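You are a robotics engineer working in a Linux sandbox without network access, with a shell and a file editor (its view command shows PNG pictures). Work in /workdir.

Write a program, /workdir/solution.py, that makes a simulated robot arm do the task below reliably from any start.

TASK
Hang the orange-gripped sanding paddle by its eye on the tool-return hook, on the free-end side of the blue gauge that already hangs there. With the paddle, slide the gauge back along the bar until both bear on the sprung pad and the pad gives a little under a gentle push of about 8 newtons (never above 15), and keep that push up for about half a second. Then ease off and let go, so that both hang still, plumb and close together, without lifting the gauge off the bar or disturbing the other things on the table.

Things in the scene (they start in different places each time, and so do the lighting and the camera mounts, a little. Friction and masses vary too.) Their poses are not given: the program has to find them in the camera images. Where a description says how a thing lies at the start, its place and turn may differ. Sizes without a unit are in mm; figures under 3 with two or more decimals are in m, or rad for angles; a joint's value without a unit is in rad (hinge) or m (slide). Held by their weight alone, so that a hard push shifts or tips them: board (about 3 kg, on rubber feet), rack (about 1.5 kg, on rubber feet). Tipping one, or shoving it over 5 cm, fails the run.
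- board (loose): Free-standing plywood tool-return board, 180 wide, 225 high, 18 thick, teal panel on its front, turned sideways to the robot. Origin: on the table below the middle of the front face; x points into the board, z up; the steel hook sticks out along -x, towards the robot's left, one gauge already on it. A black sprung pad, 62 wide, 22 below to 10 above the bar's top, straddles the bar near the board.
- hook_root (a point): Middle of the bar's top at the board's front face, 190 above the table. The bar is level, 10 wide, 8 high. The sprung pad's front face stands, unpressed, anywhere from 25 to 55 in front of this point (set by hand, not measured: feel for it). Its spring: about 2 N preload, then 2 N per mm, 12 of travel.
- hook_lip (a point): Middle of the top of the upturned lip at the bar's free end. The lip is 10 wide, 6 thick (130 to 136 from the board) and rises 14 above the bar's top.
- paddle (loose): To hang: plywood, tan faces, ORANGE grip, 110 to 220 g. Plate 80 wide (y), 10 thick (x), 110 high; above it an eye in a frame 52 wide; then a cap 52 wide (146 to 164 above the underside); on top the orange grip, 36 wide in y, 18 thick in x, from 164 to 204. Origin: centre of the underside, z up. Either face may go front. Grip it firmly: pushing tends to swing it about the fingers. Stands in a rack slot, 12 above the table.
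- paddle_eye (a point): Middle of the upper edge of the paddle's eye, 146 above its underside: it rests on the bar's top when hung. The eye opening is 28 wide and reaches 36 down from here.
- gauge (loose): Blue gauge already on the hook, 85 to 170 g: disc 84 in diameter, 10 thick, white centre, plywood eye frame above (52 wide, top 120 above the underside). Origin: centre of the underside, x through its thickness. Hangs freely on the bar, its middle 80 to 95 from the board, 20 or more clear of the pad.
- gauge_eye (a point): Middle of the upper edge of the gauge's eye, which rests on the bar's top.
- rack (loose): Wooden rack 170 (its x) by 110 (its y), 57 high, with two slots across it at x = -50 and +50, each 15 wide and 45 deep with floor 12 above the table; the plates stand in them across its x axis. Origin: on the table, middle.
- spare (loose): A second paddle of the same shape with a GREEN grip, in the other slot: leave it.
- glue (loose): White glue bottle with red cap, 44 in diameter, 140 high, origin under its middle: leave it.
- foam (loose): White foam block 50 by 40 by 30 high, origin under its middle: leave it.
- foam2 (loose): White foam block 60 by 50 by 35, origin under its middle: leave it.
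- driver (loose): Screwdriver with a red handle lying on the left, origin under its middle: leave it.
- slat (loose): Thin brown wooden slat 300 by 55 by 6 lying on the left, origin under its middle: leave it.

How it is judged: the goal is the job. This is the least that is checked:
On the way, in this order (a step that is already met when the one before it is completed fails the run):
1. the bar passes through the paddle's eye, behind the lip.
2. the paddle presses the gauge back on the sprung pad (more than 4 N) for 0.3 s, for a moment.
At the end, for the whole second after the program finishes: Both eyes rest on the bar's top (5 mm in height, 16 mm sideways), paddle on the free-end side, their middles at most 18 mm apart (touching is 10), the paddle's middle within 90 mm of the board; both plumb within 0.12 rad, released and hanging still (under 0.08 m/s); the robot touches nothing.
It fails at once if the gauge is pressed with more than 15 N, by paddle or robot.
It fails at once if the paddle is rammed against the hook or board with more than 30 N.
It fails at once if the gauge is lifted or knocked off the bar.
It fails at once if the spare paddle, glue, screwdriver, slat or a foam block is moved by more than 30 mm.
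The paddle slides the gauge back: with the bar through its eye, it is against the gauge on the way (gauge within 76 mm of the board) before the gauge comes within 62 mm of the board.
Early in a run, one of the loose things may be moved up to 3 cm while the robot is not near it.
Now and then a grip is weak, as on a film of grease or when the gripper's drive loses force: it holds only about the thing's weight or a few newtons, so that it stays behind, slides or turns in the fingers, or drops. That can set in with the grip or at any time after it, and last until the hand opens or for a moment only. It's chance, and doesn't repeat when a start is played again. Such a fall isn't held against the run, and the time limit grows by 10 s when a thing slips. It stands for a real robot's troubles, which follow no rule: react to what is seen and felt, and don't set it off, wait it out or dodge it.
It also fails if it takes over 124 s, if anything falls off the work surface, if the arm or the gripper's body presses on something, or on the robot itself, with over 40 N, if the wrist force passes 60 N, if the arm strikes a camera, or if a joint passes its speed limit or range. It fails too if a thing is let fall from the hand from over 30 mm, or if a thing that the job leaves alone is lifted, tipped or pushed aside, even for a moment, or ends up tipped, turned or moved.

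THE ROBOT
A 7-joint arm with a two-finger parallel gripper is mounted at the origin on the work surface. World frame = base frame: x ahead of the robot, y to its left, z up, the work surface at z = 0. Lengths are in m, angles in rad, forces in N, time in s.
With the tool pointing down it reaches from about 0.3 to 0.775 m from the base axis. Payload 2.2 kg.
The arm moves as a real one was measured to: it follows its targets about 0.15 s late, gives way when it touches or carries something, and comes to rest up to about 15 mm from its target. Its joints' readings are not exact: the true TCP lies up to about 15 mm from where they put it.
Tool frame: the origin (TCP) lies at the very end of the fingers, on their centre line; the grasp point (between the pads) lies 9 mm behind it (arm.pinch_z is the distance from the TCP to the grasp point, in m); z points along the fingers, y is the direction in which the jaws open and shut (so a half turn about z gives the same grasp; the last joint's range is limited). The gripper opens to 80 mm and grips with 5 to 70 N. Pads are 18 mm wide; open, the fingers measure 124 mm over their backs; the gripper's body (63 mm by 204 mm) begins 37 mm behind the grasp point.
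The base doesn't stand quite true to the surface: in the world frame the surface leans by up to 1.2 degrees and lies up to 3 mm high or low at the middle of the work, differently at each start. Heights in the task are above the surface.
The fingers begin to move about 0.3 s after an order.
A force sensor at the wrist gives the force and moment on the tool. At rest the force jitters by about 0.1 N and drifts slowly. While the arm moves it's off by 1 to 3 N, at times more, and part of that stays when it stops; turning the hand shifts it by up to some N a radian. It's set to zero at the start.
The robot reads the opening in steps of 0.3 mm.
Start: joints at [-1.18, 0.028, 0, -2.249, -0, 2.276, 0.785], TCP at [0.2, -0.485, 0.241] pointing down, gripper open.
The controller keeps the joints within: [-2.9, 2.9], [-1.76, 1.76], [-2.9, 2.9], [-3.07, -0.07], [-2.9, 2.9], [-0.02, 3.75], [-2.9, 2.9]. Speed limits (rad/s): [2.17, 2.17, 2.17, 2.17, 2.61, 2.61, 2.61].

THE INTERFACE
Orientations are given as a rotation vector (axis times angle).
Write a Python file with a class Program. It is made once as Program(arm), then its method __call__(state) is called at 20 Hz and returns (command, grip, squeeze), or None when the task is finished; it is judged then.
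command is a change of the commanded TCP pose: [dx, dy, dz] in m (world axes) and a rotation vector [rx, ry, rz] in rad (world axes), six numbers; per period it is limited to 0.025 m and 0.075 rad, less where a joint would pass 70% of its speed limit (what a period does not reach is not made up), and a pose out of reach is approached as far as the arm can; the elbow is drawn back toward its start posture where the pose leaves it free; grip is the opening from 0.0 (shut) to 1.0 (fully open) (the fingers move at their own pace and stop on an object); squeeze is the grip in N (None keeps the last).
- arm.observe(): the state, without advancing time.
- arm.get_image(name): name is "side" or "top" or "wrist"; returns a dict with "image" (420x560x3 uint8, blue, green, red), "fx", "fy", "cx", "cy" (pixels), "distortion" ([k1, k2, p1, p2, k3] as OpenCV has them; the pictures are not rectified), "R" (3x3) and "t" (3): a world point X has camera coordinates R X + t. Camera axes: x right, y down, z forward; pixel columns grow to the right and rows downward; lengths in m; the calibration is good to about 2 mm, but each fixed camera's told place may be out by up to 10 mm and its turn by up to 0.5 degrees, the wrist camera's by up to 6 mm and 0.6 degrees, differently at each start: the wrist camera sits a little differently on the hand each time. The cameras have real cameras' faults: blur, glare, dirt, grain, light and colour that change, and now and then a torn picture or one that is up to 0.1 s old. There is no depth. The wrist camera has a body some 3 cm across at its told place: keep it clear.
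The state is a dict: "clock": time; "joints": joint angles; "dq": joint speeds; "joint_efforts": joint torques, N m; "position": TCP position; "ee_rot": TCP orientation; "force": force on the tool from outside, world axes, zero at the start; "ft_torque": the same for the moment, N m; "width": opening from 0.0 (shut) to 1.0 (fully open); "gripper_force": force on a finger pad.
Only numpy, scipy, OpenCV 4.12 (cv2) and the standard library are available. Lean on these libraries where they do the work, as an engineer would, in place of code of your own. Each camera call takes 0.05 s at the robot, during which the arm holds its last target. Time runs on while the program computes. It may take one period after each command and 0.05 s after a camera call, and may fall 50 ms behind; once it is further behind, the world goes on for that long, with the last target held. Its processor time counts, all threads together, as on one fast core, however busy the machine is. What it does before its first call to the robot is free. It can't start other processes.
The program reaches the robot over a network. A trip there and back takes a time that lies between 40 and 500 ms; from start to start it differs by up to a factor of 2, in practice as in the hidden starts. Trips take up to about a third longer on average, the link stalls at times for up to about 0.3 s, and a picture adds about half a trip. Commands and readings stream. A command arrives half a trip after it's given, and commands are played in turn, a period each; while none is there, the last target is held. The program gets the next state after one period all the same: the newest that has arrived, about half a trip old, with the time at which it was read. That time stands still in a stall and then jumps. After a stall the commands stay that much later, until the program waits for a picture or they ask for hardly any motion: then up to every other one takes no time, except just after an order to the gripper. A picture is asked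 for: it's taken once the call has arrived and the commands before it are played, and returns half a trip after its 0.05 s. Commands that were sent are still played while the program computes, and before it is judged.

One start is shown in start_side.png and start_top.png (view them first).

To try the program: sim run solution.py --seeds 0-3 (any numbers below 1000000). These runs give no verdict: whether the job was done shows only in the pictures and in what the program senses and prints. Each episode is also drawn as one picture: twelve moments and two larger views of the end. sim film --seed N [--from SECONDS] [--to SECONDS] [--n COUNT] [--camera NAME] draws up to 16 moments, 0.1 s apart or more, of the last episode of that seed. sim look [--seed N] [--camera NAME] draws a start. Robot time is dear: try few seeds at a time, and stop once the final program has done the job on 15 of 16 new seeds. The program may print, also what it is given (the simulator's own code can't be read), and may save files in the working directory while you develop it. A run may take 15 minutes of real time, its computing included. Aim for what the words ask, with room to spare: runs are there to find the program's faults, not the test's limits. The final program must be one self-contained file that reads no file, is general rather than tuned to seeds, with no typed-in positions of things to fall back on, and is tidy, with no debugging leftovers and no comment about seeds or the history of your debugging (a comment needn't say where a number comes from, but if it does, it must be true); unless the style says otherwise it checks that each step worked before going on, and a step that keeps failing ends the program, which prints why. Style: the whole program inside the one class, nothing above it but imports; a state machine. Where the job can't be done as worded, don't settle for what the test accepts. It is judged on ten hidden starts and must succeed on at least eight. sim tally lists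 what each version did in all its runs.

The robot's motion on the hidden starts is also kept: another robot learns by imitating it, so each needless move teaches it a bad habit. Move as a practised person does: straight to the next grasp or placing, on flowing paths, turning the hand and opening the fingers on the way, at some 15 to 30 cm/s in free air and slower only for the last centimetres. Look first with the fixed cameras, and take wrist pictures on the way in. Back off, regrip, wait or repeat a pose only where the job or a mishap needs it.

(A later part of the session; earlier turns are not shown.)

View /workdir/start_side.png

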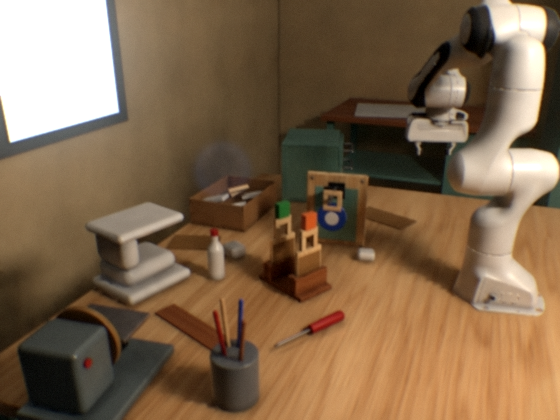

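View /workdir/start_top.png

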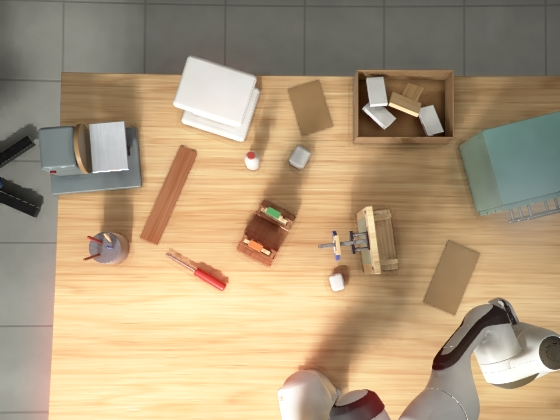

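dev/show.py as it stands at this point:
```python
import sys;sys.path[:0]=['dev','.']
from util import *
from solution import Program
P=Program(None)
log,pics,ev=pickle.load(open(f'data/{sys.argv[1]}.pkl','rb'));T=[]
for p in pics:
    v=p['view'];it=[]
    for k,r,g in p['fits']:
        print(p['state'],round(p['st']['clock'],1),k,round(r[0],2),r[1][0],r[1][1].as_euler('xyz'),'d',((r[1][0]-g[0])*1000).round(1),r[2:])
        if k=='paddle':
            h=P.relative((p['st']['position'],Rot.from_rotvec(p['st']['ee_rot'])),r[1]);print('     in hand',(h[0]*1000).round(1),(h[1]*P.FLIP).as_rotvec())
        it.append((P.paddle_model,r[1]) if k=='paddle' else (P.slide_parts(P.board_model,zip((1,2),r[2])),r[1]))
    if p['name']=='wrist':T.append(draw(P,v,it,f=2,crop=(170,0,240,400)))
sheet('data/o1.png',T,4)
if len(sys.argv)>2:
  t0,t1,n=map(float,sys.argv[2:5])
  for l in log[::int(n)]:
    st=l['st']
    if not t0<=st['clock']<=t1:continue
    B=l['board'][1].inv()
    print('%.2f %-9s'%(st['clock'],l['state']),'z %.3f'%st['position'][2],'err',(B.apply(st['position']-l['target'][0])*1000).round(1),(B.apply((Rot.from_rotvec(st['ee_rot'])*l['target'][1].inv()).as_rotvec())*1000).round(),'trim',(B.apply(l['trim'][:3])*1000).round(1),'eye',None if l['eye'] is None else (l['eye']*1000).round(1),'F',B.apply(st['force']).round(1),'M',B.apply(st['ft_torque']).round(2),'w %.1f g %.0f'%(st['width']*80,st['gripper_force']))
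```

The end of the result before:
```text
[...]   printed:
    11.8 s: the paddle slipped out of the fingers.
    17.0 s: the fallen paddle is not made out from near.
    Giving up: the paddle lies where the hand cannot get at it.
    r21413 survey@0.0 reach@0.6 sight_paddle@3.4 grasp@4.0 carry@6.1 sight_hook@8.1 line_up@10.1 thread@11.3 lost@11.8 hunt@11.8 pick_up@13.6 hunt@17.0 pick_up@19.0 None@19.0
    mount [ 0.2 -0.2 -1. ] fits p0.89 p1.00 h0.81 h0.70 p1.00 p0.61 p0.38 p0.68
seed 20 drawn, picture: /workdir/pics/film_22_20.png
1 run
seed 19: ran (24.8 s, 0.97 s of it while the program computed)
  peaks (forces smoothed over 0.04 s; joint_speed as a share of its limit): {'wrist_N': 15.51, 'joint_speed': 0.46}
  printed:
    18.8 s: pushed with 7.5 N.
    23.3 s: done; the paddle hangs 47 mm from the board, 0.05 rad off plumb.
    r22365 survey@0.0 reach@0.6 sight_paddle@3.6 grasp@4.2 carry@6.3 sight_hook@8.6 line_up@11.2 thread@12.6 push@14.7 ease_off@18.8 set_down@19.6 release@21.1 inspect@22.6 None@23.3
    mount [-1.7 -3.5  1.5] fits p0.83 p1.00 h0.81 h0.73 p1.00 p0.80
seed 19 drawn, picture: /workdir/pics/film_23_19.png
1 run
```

```bash
cd /workdir; sed -i "s/f=2,crop=(170,0,240,400)/f=1,crop=(0,0,560,420)/; s/sheet('data\/o1.png',T,4)/sheet('data\/o1.png',T,3)/" dev/show.py; python3 dev/show.py r22365 14.5 22 3 | cut -c1-190; python3 dev/show.py r21413 >/dev/null; cp data/o1.png data/o3.png;  python3 dev/show.py r18911 >/dev/null; cp data/o1.png data/o2.png; python3 dev/show.py r18909 10 21 5 | cut -c1-190
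```

View /workdir/data/o1.png

View /workdir/data/o2.png

View /workdir/data/o3.png

```text
sight_paddle 4.2 paddle 0.83 [0.3857 0.156  0.2191] [ 0.0026 -0.0411 -0.1477] d [ -9.3 -19.9   3.1] ()
     in hand [-5.5 23.  62.4] [-0.0105  0.045   0.0044]
sight_hook 9.3 paddle 1.0 [0.4533 0.0865 0.4449] [ 0.0243  0.0109 -1.4749] d [-0.8 -1.7  2.5] ()
     in hand [  1.3   1.  -31.3] [ 0.0352 -0.0199  0.0111]
sight_hook 9.3 hook 0.81 [ 0.4523 -0.126   0.1974] [ 0.0182 -0.0271 -1.5077] d [-11.4 -28.5   7.4] (array([-0.0017, -0.0018]),)
line_up 11.9 hook 0.73 [ 0.4556 -0.1205  0.1975] [ 0.0188 -0.0224 -1.4991] d [3.3 5.4 0.1] (array([-0.0018,  0.0064]),)
line_up 11.9 paddle 1.0 [0.4389 0.0366 0.2707] [ 0.0092 -0.0283 -1.5036] d [-0.6  0.3 -0.3] ()
     in hand [  0.9   1.6 -31. ] [ 0.0338 -0.0217  0.0109]
inspect 23.3 paddle 0.8 [ 0.455  -0.0714  0.2501] [-0.0179  0.0072 -1.5048] d [ 4.3  7.3 -4.4] ()
     in hand [-6.5 -4.6 45.9] [-0.0333 -0.0311 -0.0171]
14.57 thread    z 0.227 err [-18.7   0.3   1.2] [ 2.  1. -1.] trim [0.7 2.  0.1] eye [-99.1   0.3   5.2] F [-0.8 -0.1 -2.2] M [ 0.06  0.21 -0.01] w 35.3 g 69
14.73 push      z 0.226 err [-16.    0.1  -0.2] [ 2.  1. -1.] trim [0.8 1.9 0.1] eye [-93.3   0.1   3.8] F [-1.  -0.1 -2.2] M [0.08 0.2  0.01] w 35.3 g 69
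14.88 push      z 0.226 err [-12.7  -0.5  -0.5] [ 1.  2. -0.] trim [0.7 2.  0.2] eye [-87.7  -0.5   3.5] F [-0.5  0.  -1.6] M [ 0.08  0.21 -0.01] w 35.3 g 69
15.03 push      z 0.226 err [-8.9 -0.6 -0.5] [ 1.  2. -0.] trim [0.6 2.1 0.3] eye [-81.7  -0.6   3.5] F [-0.9 -0.  -1.9] M [0.04 0.16 0.  ] w 35.3 g 69
15.18 push      z 0.226 err [-7.3 -0.1 -0.5] [1. 2. 0.] trim [0.6 2.1 0.4] eye [-77.9  -0.    3.5] F [-0.7 -0.1 -2.2] M [ 0.02  0.16 -0.01] w 35.3 g 69
15.33 push      z 0.226 err [-8.   0.4 -0.5] [1. 1. 1.] trim [0.6 2.1 0.5] eye [-76.3   0.4   3.5] F [-0.5 -0.  -2.3] M [ 0.04  0.2  -0.01] w 35.3 g 69
15.48 push      z 0.226 err [-8.1  0.6 -0.5] [1. 1. 1.] trim [0.6 2.  0.5] eye [-74.2   0.6   3.5] F [-0.8  0.  -2.4] M [ 0.06  0.2  -0.01] w 35.3 g 69
15.63 push      z 0.228 err [-7.3  1.8  0.8] [ 5. -0.  1.] trim [0.6 1.8 0.5] eye [-71.1   1.9   4.8] F [-0.1  0.2 -0.1] M [0.07 0.06 0.  ] w 39.8 g 0
15.77 push      z 0.228 err [-7.3  2.3  1.6] [ 6. -1.  1.] trim [0.5 1.5 0.3] eye [-68.7   2.5   5.6] F [ 0.1  0.4 -0.2] M [ 0.05  0.06 -0.01] w 40.1 g 0
15.93 push      z 0.228 err [-7.1  1.9  1.6] [ 6. -1.  0.] trim [0.6 1.2 0. ] eye [-66.4   2.1   5.6] F [-0.1 -0.1 -0.1] M [ 0.02  0.05 -0.  ] w 40.1 g 0
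16.08 push      z 0.229 err [-7.2  1.7  1.7] [ 6. -1.  0.] trim [ 0.5  0.9 -0.2] eye [-64.1   1.9   5.7] F [-1.3 -0.5 -0.4] M [-0.15  0.33 -0.02] w 35.3 g 70
16.23 push      z 0.229 err [-8.   1.5  1.7] [ 6. -1.  1.] trim [ 0.5  0.7 -0.5] eye [-62.7   1.7   5.7] F [-1.3  0.1 -0. ] M [ 0.08  0.31 -0.01] w 35.3 g 70
16.38 push      z 0.229 err [-8.2  1.3  1.6] [ 6. -1.  1.] trim [ 0.5  0.5 -0.7] eye [-60.7   1.5   5.6] F [-1.  -0.1  0.3] M [ 0.09  0.32 -0.  ] w 35.3 g 70
16.53 push      z 0.229 err [-8.   1.1  1.5] [ 6. -1.  1.] trim [ 0.5  0.3 -0.9] eye [-58.3   1.3   5.5] F [-1.2  0.4  0.2] M [0.08 0.31 0.  ] w 35.3 g 70
16.68 push      z 0.228 err [-8.   1.   1.4] [ 5. -1.  1.] trim [ 0.5  0.2 -1.2] eye [-56.    1.1   5.4] F [-1.5  0.2  0.5] M [0.06 0.36 0.01] w 35.3 g 70
16.83 push      z 0.228 err [-8.1  0.9  1.4] [ 5. -1.  1.] trim [ 0.4  0.  -1.4] eye [-53.8   1.    5.4] F [-1.2 -0.5  0.7] M [0.07 0.36 0.  ] w 35.3 g 70
16.98 push      z 0.228 err [-8.1  0.8  1.3] [ 5. -1.  1.] trim [ 0.4 -0.1 -1.6] eye [-51.5   0.9   5.3] F [-1.5 -0.   0.8] M [0.05 0.38 0.01] w 35.3 g 70
17.12 push      z 0.228 err [-8.2  0.8  1.2] [ 5. -1.  1.] trim [ 0.4 -0.2 -1.8] eye [-49.4   0.9   5.2] F [-1.2 -0.1  1.1] M [0.06 0.37 0.  ] w 35.3 g 70
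17.28 push      z 0.228 err [-8.1  0.7  1.1] [ 5. -1.  1.] trim [ 0.4 -0.3 -1.9] eye [-47.    0.9   5.1] F [-1.2  0.   1.2] M [ 0.06  0.39 -0.01] w 35.3 g 70
17.43 push      z 0.228 err [-8.1  0.7  1.1] [ 4. -1.  1.] trim [ 0.4 -0.4 -2.1] eye [-44.8   0.8   5.1] F [-1.4 -0.3  1.2] M [ 0.07  0.39 -0.01] w 35.3 g 70
17.58 push      z 0.228 err [-8.1  0.7  1. ] [ 4. -1.  1.] trim [ 0.3 -0.5 -2.3] eye [-42.6   0.8   5. ] F [-1.3 -0.1  1. ] M [ 0.06  0.39 -0.01] w 35.3 g 70
17.73 push      z 0.228 err [-8.2  0.7  0.9] [ 4. -1.  0.] trim [ 0.3 -0.6 -2.4] eye [-40.4   0.8   4.9] F [-1.3 -0.1  1.4] M [ 0.06  0.4  -0.02] w 35.3 g 70
17.88 push      z 0.228 err [-9.   0.8  0.9] [ 4. -1.  2.] trim [ 0.3 -0.7 -2.4] eye [-39.2   0.9   4.9] F [-3.5 -0.5  2.2] M [-0.08  0.9  -0.03] w 35.3 g 70
18.03 push      z 0.228 err [-9.3  0.7  0.9] [ 4. -1.  2.] trim [ 0.3 -0.7 -2.4] eye [-38.5   0.9   4.9] F [-4.4  0.   2.2] M [ 0.01  1.14 -0.06] w 35.3 g 70
18.18 push      z 0.228 err [-8.4  0.8  0.9] [ 4. -1.  3.] trim [ 0.3 -0.7 -2.4] eye [-37.4   0.9   4.9] F [-5.9 -0.2  2.5] M [-0.07  1.49 -0.09] w 35.3 g 70
18.32 push      z 0.228 err [-7.7  0.8  0.9] [ 4. -1.  3.] trim [ 0.3 -0.7 -2.4] eye [-36.7   0.9   4.9] F [-6.7 -0.5  2.9] M [-0.09  1.71 -0.11] w 35.3 g 70
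18.47 push      z 0.228 err [-7.9  0.8  0.9] [ 4. -1.  4.] trim [ 0.3 -0.7 -2.4] eye [-36.4   0.9   4.9] F [-7.4 -0.3  2.8] M [-0.09  1.82 -0.1 ] w 35.3 g 70
18.63 push      z 0.228 err [-8.6  0.8  0.9] [ 4. -1.  4.] trim [ 0.3 -0.7 -2.4] eye [-36.3   0.9   4.9] F [-7.3 -0.6  2.8] M [-0.1   1.85 -0.11] w 35.3 g 70
18.78 push      z 0.229 err [-8.9  0.8  0.9] [ 4. -2.  4.] trim [ 0.3 -0.7 -2.4] eye [-36.3   0.9   4.9] F [-7.6 -0.5  2.8] M [-0.09  1.9  -0.13] w 35.3 g 70
18.92 ease_off  z 0.229 err [-4.1  0.8  0.9] [ 4. -2.  4.] trim [ 0.3 -0.7 -2.4] eye [-36.    0.9   4.9] F [-8.  -0.4  2.9] M [-0.07  1.97 -0.12] w 35.3 g 70
19.07 ease_off  z 0.229 err [0.8 0.8 0.9] [ 4. -2.  4.] trim [ 0.3 -0.7 -2.4] eye [-35.7   0.9   4.9] F [-8.2 -0.3  2.9] M [-0.08  2.08 -0.13] w 35.3 g 70
19.23 ease_off  z 0.229 err [5.1 0.9 0.9] [ 4. -2.  5.] trim [ 0.3 -0.7 -2.4] eye [-35.8   1.    4.9] F [-7.1 -0.9  2.7] M [-0.22  1.76 -0.15] w 35.3 g 70
19.38 ease_off  z 0.228 err [4.9 1.1 0.9] [ 4. -3.  7.] trim [ 0.3 -0.7 -2.4] eye [-36.7   1.2   4.9] F [-5.1 -3.   3.4] M [-0.71  1.26 -0.16] w 35.3 g 70
19.53 ease_off  z 0.228 err [3.2 1.5 0.9] [ 4. -3. 11.] trim [ 0.3 -0.7 -2.4] eye [-38.4   1.6   4.9] F [-2.7 -1.7  2.3] M [-0.45  0.73 -0.11] w 35.3 g 70
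19.68 set_down  z 0.228 err [1.5 1.9 2. ] [ 3. -4. 15.] trim [ 0.3 -0.9 -2.6] eye [-40.    2.    4.9] F [-0.8 -0.9  2. ] M [-0.23  0.25 -0.05] w 35.3 g 70
19.82 set_down  z 0.228 err [1.5 1.9 3. ] [ 3. -4. 15.] trim [ 0.4 -1.2 -2.7] eye [-40.    2.    4.9] F [-0.7 -0.9  2.5] M [-0.19  0.33 -0.03] w 35.3 g 70
19.98 set_down  z 0.228 err [1.5 1.9 4.1] [ 3. -4. 15.] trim [ 0.5 -1.5 -2.9] eye [-40.    2.    4.9] F [-0.9 -0.8  2.6] M [-0.19  0.33 -0.03] w 35.3 g 70
20.12 set_down  z 0.228 err [1.5 1.9 5.1] [ 3. -4. 15.] trim [ 0.4 -1.8 -3. ] eye [-40.    2.    4.9] F [-1.1 -0.5  3.5] M [-0.14  0.38 -0.05] w 35.3 g 70
20.27 set_down  z 0.228 err [1.5 1.8 6. ] [ 3. -4. 15.] trim [ 0.2 -2.1 -3.1] eye [-40.    1.9   4.8] F [-1.3  0.   4.7] M [-0.    0.42 -0.05] w 35.3 g 70
20.42 set_down  z 0.228 err [1.5 1.7 7. ] [ 3. -4. 15.] trim [-0.  -2.3 -3.2] eye [-40.    1.8   4.7] F [-1.5  0.4  5.8] M [ 0.12  0.45 -0.05] w 35.3 g 70
20.58 set_down  z 0.228 err [1.5 1.7 8. ] [ 3. -5. 15.] trim [-0.2 -2.6 -3.5] eye [-40.    1.8   4.7] F [-1.4  0.9  6.6] M [ 0.21  0.45 -0.06] w 35.3 g 70
20.73 set_down  z 0.228 err [1.5 1.6 9. ] [ 3. -5. 15.] trim [-0.5 -2.8 -3.9] eye [-40.1   1.7   4.6] F [-1.2  1.2  7.4] M [ 0.3   0.44 -0.04] w 35.3 g 70
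20.88 set_down  z 0.228 err [ 1.4  1.6 10. ] [ 3. -5. 13.] trim [-0.7 -3.1 -4.5] eye [-40.1   1.7   4.6] F [-1.2  1.1  8.8] M [ 0.3   0.41 -0.02] w 35.3 g 70
21.03 set_down  z 0.228 err [ 1.3  1.6 11. ] [ 3. -5. 10.] trim [-0.9 -3.3 -5.2] eye [-40.2   1.6   4.5] F [-1.3  0.8 10.4] M [ 0.18  0.46 -0.01] w 35.3 g 70
21.18 release   z 0.228 err [ 0.8  1.5 10.8] [ 3. -5.  7.] trim [-0.9 -3.3 -5.2] eye None F [-1.7  0.5 12.2] M [0.08 0.57 0.  ] w 35.3 g 70
21.32 release   z 0.228 err [ 0.2  1.5 10.6] [ 3. -5.  4.] trim [-0.9 -3.3 -5.2] eye None F [-2.2  0.2 13.8] M [-0.06  0.7  -0.  ] w 35.3 g 70
21.48 release   z 0.227 err [-0.4  1.5 10.4] [ 3. -6.  2.] trim [-0.9 -3.3 -5.2] eye None F [-2.5 -0.3 14.9] M [-0.14  0.8   0.  ] w 35.3 g 70
21.62 release   z 0.227 err [-0.5  1.5 10.3] [ 3. -6.  2.] trim [-0.9 -3.3 -5.2] eye None F [-2.5 -0.2 15.2] M [-0.14  0.8  -0.01] w 35.3 g 70
21.77 release   z 0.219 err [ 0.2 -3.8  1.1] [-10.  -3.  -3.] trim [-0.9 -3.1 -5.2] eye None F [ 0.3 -0.6 -1.3] M [ 0.02  0.07 -0.  ] w 45.2 g 0
21.93 release   z 0.212 err [  0.7  -5.4 -16.2] [-17.  -2.  -4.] trim [-1.  -2.4 -4.6] eye None F [ 0.4  0.4 -0.4] M [ 0.08  0.05 -0.02] w 59.8 g 0
sight_paddle 4.3 paddle 0.74 [0.493  0.2029 0.2237] [ 0.0025 -0.017  -0.2393] d [ 12.2 -19.3   7.7] ()
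     in hand [15.2 17.8 56.8] [0.0023 0.0127 0.0368]
sight_hook 9.4 paddle 0.0 [ 0.494  -0.0438  0.3727] [ 0.0065 -0.0046 -1.2825] d [0. 0. 0.] ()
     in hand [  0.3  -0.  -29.3] [ 0.0045 -0.0029  0.0028]
hunt 10.5 paddle 0.84 [ 0.7369 -0.093   0.0173] [1.3906 1.4097 1.0198] d [0. 0. 0.] ()
     in hand [ 115.2 -220.1  324.9] [-0.5824 -1.4983 -0.8418]
pick_up 14.3 paddle 0.68 [ 0.739  -0.087   0.0185] [-0.1705  1.5268 -0.5544] d [2.  6.  1.2] ()
     in hand [ 44.5 -13.7  70.1] [-0.1639 -1.1741  0.0341]
hunt 22.5 paddle 0.84 [ 0.7348 -0.1066  0.0161] [-0.6156  1.5509 -1.0219] d [0. 0. 0.] ()
     in hand [149.4  27.9 286.8] [-0.1419 -1.2077  0.0602]
pick_up 25.4 paddle 0.79 [ 0.7405 -0.0975  0.0174] [-0.2555  1.5494 -0.6554] d [5.6 9.  1.3] ()
     in hand [ 66.3 -16.3 100.7] [-0.1049 -1.4886 -0.0282]
hunt 34.3 paddle 0.9 [ 0.7365 -0.1049  0.0108] [2.9568 1.507  2.5492] d [0. 0. 0.] ()
     in hand [ 71.9 -12.2 357.7] [-0.0791 -1.5988 -0.0723]
pick_up 37.1 paddle 0.8 [ 0.7405 -0.0968  0.0171] [-0.0028  1.551  -0.4026] d [4.  8.1 6.3] ()
     in hand [ 61.8 -21.4  97.7] [-0.1216 -1.5094 -0.0627]
hunt 46.0 paddle 0.9 [ 0.7362 -0.1047  0.0104] [2.9466 1.5087 2.5388] d [0. 0. 0.] ()
     in hand [ 71.2  -5.3 358.6] [-0.1046 -1.5958 -0.0673]
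pick_up 48.9 paddle 0.79 [ 0.7405 -0.0968  0.0172] [-0.0939  1.5503 -0.4938] d [4.3 7.9 6.8] ()
     in hand [ 62.2 -21.7  97.2] [-0.1215 -1.509  -0.063 ]
10.04 hunt      z 0.343 err [0.4 0.3 3.1] [ 6. -4.  9.] trim [-0.4 -0.5 -2. ] eye None F [-0.3 -0.1  0.1] M [0.01 0.01 0.  ] w 0.3 g 0
11.32 pick_up   z 0.342 err [ -5.5 -10.    1.8] [ 3. -7.  3.] trim [-0.4 -0.4 -2.5] eye None F [0.1 0.1 0.1] M [0.02 0.01 0.01] w 63.9 g 0
11.57 pick_up   z 0.341 err [-27.8 -48.7   1.4] [   8.  -70. -131.] trim [-0.4 -0.3 -2.9] eye None F [-0.2 -0.5  0.3] M [0.01 0.03 0.  ] w 63.9 g 0
11.82 pick_up   z 0.341 err [-44.4 -80.6   2.3] [  23. -205. -416.] trim [-0.5 -0.2 -2.5] eye None F [-0.2 -0.3  0.1] M [-0.03  0.03 -0.02] w 63.9 g 0
12.07 pick_up   z 0.343 err [-44.1 -82.6   7.6] [  32. -263. -546.] trim [-0.4 -0.2 -1.9] eye None F [1.5 0.  0.8] M [ 0.03 -0.12 -0.01] w 63.9 g 0
12.32 pick_up   z 0.338 err [-44.9 -88.6  21.8] [  22. -233. -477.] trim [-0.3 -0.1 -1.5] eye None F [0.3 0.7 0.1] M [ 0.12 -0.35  0.  ] w 63.9 g 0
12.57 pick_up   z 0.333 err [-42.5 -77.6  69.1] [   9. -124. -242.] trim [-0.2 -0.1 -1.2] eye None F [-0.4 -0.2  0.7] M [ 0.23 -0.43 -0.  ] w 63.9 g 0
12.82 pick_up   z 0.315 err [-29.3 -51.2 113.2] [  13.  -83. -153.] trim [-0.2 -0.1 -0.9] eye None F [-0.1  0.5  2.4] M [ 0.24 -0.43 -0.01] w 63.9 g 0
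13.07 pick_up   z 0.244 err [-18.8 -33.1 104.2] [  -6.  -59. -136.] trim [-0.1 -0.1 -0.7] eye None F [ 0.6 -0.6 -0.5] M [ 0.26 -0.57 -0.  ] w 63.9 g 0
13.32 pick_up   z 0.191 err [-15.6 -26.   92.7] [   0.  -62. -134.] trim [-0.1 -0.  -0.5] eye None F [ 0.6 -0.1  1. ] M [ 0.28 -0.49 -0.01] w 63.9 g 0
13.57 pick_up   z 0.133 err [-16.2 -27.   43.6] [  -4.  -65. -131.] trim [-0.1 -0.  -0.4] eye None F [ 0.4 -1.   0.1] M [ 0.29 -0.51 -0.02] w 63.9 g 0
13.82 pick_up   z 0.099 err [-16.9 -26.8  10.4] [  -4.  -66. -130.] trim [ 0.2  0.1 -0.4] eye None F [-0.3 -0.2 -0.9] M [ 0.28 -0.51 -0.01] w 63.9 g 0
14.58 pick_up   z 0.098 err [-12.2 -26.1  13.7] [   6.  -60. -127.] trim [ 1.8  1.  -1.1] eye None F [-0.  -0.1  0.1] M [ 0.26 -0.48 -0.01] w 63.9 g 0
14.79 pick_up   z 0.098 err [  4.6 -22.   43.5] [  88.   54. -110.] trim [ 3.3  1.9 -2.4] eye None F [-0.1 -0.1  0. ] M [ 0.26 -0.48 -0.02] w 63.9 g 0
15.09 pick_up   z 0.091 err [  8.6 -15.7  63.3] [  83.   57. -100.] trim [ 4.9  2.7 -3.6] eye None F [ 0.7 -0.1  0.3] M [ 0.25 -0.47 -0.  ] w 63.9 g 0
15.33 pick_up   z 0.068 err [ -2.2 -12.1  54.5] [  31.  -11. -105.] trim [ 5.2  2.9 -4. ] eye None F [0.5 0.1 0.7] M [ 0.32 -0.39 -0.03] w 63.9 g 0
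15.58 pick_up   z 0.034 err [-11.7 -16.7  21.5] [ 12. -46. -92.] trim [ 6.2  3.5 -4.8] eye None F [-0.8  0.1 -0.6] M [ 0.42 -0.33  0.  ] w 63.9 g 0
15.83 pick_up   z 0.022 err [ -9.2 -22.    9.9] [  12.  -47. -100.] trim [ 7.5  4.4 -6. ] eye None F [-0.3  1.3  4.6] M [ 0.5   0.17 -0.15] w 63.9 g 3
16.08 pick_up   z 0.022 err [ -9.5 -21.5   9.5] [  14.  -47. -100.] trim [ 8.6  5.4 -7.3] eye None F [ 0.3 -0.6  4. ] M [ 0.19 -0.09  0.01] w 63.9 g 2
16.33 pick_up   z 0.022 err [ -9.3 -21.6   9.5] [  14.  -47. -100.] trim [ 9.7  6.4 -8.5] eye None F [-0.3 -0.7  4.5] M [0.13 0.07 0.  ] w 63.9 g 2
16.58 pick_up   z 0.022 err [ -8.9 -21.6   9.7] [ 16. -45. -95.] trim [10.7  7.3 -9.8] eye None F [-1.3 -1.4  4.1] M [0.04 0.2  0.05] w 63.9 g 2
16.83 pick_up   z 0.021 err [ -8.3 -20.2   9. ] [ 18. -41. -89.] trim [ 11.3   7.2 -10. ] eye None F [-1.5 -1.6  5.1] M [-0.06  0.31  0.05] w 63.9 g 2
17.09 pick_up   z 0.021 err [ -7.6 -19.1   8.4] [ 15. -34. -84.] trim [ 11.5   7.1 -10. ] eye None F [-1.8 -1.5  6. ] M [-0.07  0.44  0.03] w 63.9 g 2
17.33 pick_up   z 0.021 err [ -7.1 -18.4   8.1] [ 14. -31. -83.] trim [ 11.5   7.1 -10. ] eye None F [-1.7 -1.6  5.9] M [-0.09  0.45  0.03] w 63.9 g 2
17.58 pick_up   z 0.021 err [ -6.8 -18.2   8.1] [ 15. -31. -83.] trim [ 11.5   7.1 -10. ] eye None F [-1.9 -1.7  5.9] M [-0.1   0.43  0.04] w 63.9 g 2
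17.82 pick_up   z 0.021 err [ -7.2 -16.7   9. ] [ 18. -30. -82.] trim [ 11.5   7.1 -10. ] eye None F [-1.9 -0.6  7.1] M [-0.02  0.54 -0.1 ] w 47.7 g 5
18.08 pick_up   z 0.021 err [ -6.4 -16.9   8.9] [ 19. -30. -84.] trim [ 11.5   7.1 -10. ] eye None F [-1.5 -0.3  6.4] M [ 0.09  0.34 -0.11] w 46.4 g 5
18.33 pick_up   z 0.021 err [ -6.4 -16.9   8.9] [ 19. -30. -84.] trim [ 11.5   7.1 -10. ] eye None F [-1.4 -0.3  6.4] M [ 0.1   0.34 -0.11] w 46.4 g 5
18.58 pick_up   z 0.021 err [ -6.4 -16.9   8.9] [ 19. -30. -84.] trim [ 11.5   7.1 -10. ] eye None F [-1.4 -0.2  6.4] M [ 0.1   0.36 -0.11] w 46.4 g 5
18.83 pick_up   z 0.021 err [ -6.4 -16.9   8.9] [ 19. -30. -84.] trim [ 11.5   7.1 -10. ] eye None F [-1.5 -0.3  6.4] M [ 0.1   0.34 -0.11] w 46.4 g 5
19.09 pick_up   z 0.021 err [ -6.4 -16.9   8.9] [ 19. -30. -84.] trim [ 11.5   7.1 -10. ] eye None F [-1.3 -0.3  6.4] M [ 0.09  0.33 -0.09] w 46.4 g 5
19.33 pick_up   z 0.021 err [ -8.9 -18.    3.4] [ 17. -32. -84.] trim [ 11.7   7.  -10. ] eye None F [-1.3 -0.3  6.5] M [ 0.1   0.35 -0.09] w 46.4 g 5
19.59 pick_up   z 0.021 err [-22.4 -24.1 -26.5] [-24. -90. -92.] trim [ 12.2   6.9 -10. ] eye None F [-0.9 -0.2  5.6] M [ 0.19  0.17 -0.11] w 46.4 g 5
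19.83 pick_up   z 0.025 err [-31.7 -31.7 -54.8] [ -90. -152. -100.] trim [ 12.3   6.9 -10. ] eye None F [-1.  -0.4 -1.9] M [ 0.42 -0.35 -0.03] w 45.2 g 0
20.08 hunt      z 0.062 err [-17.4 -29.1 -28.1] [ -75. -108.  -92.] trim [ 9.9  5.6 -8.1] eye None F [ 0.1 -0.5 -0.1] M [ 0.39 -0.46 -0.  ] w 63.3 g 0
20.33 hunt      z 0.086 err [ -5.5 -27.1 -28.1] [-40. -42. -92.] trim [ 7.7  4.4 -6.3] eye None F [0.7 0.  0.1] M [ 0.35 -0.53 -0.02] w 63.9 g 0
20.58 hunt      z 0.090 err [ -5.8 -24.5 -80.1] [-22. -32. -96.] trim [ 5.9  3.4 -4.9] eye None F [ 0.1  0.1 -0.9] M [ 0.37 -0.57 -0.02] w 63.9 g 0
20.83 hunt      z 0.125 err [  -9.2  -22.1 -107.7] [ -9. -43. -97.] trim [ 4.6  2.6 -3.8] eye None F [ 0.2 -1.1  0.3] M [ 0.3  -0.51 -0.01] w 63.9 g 0
```

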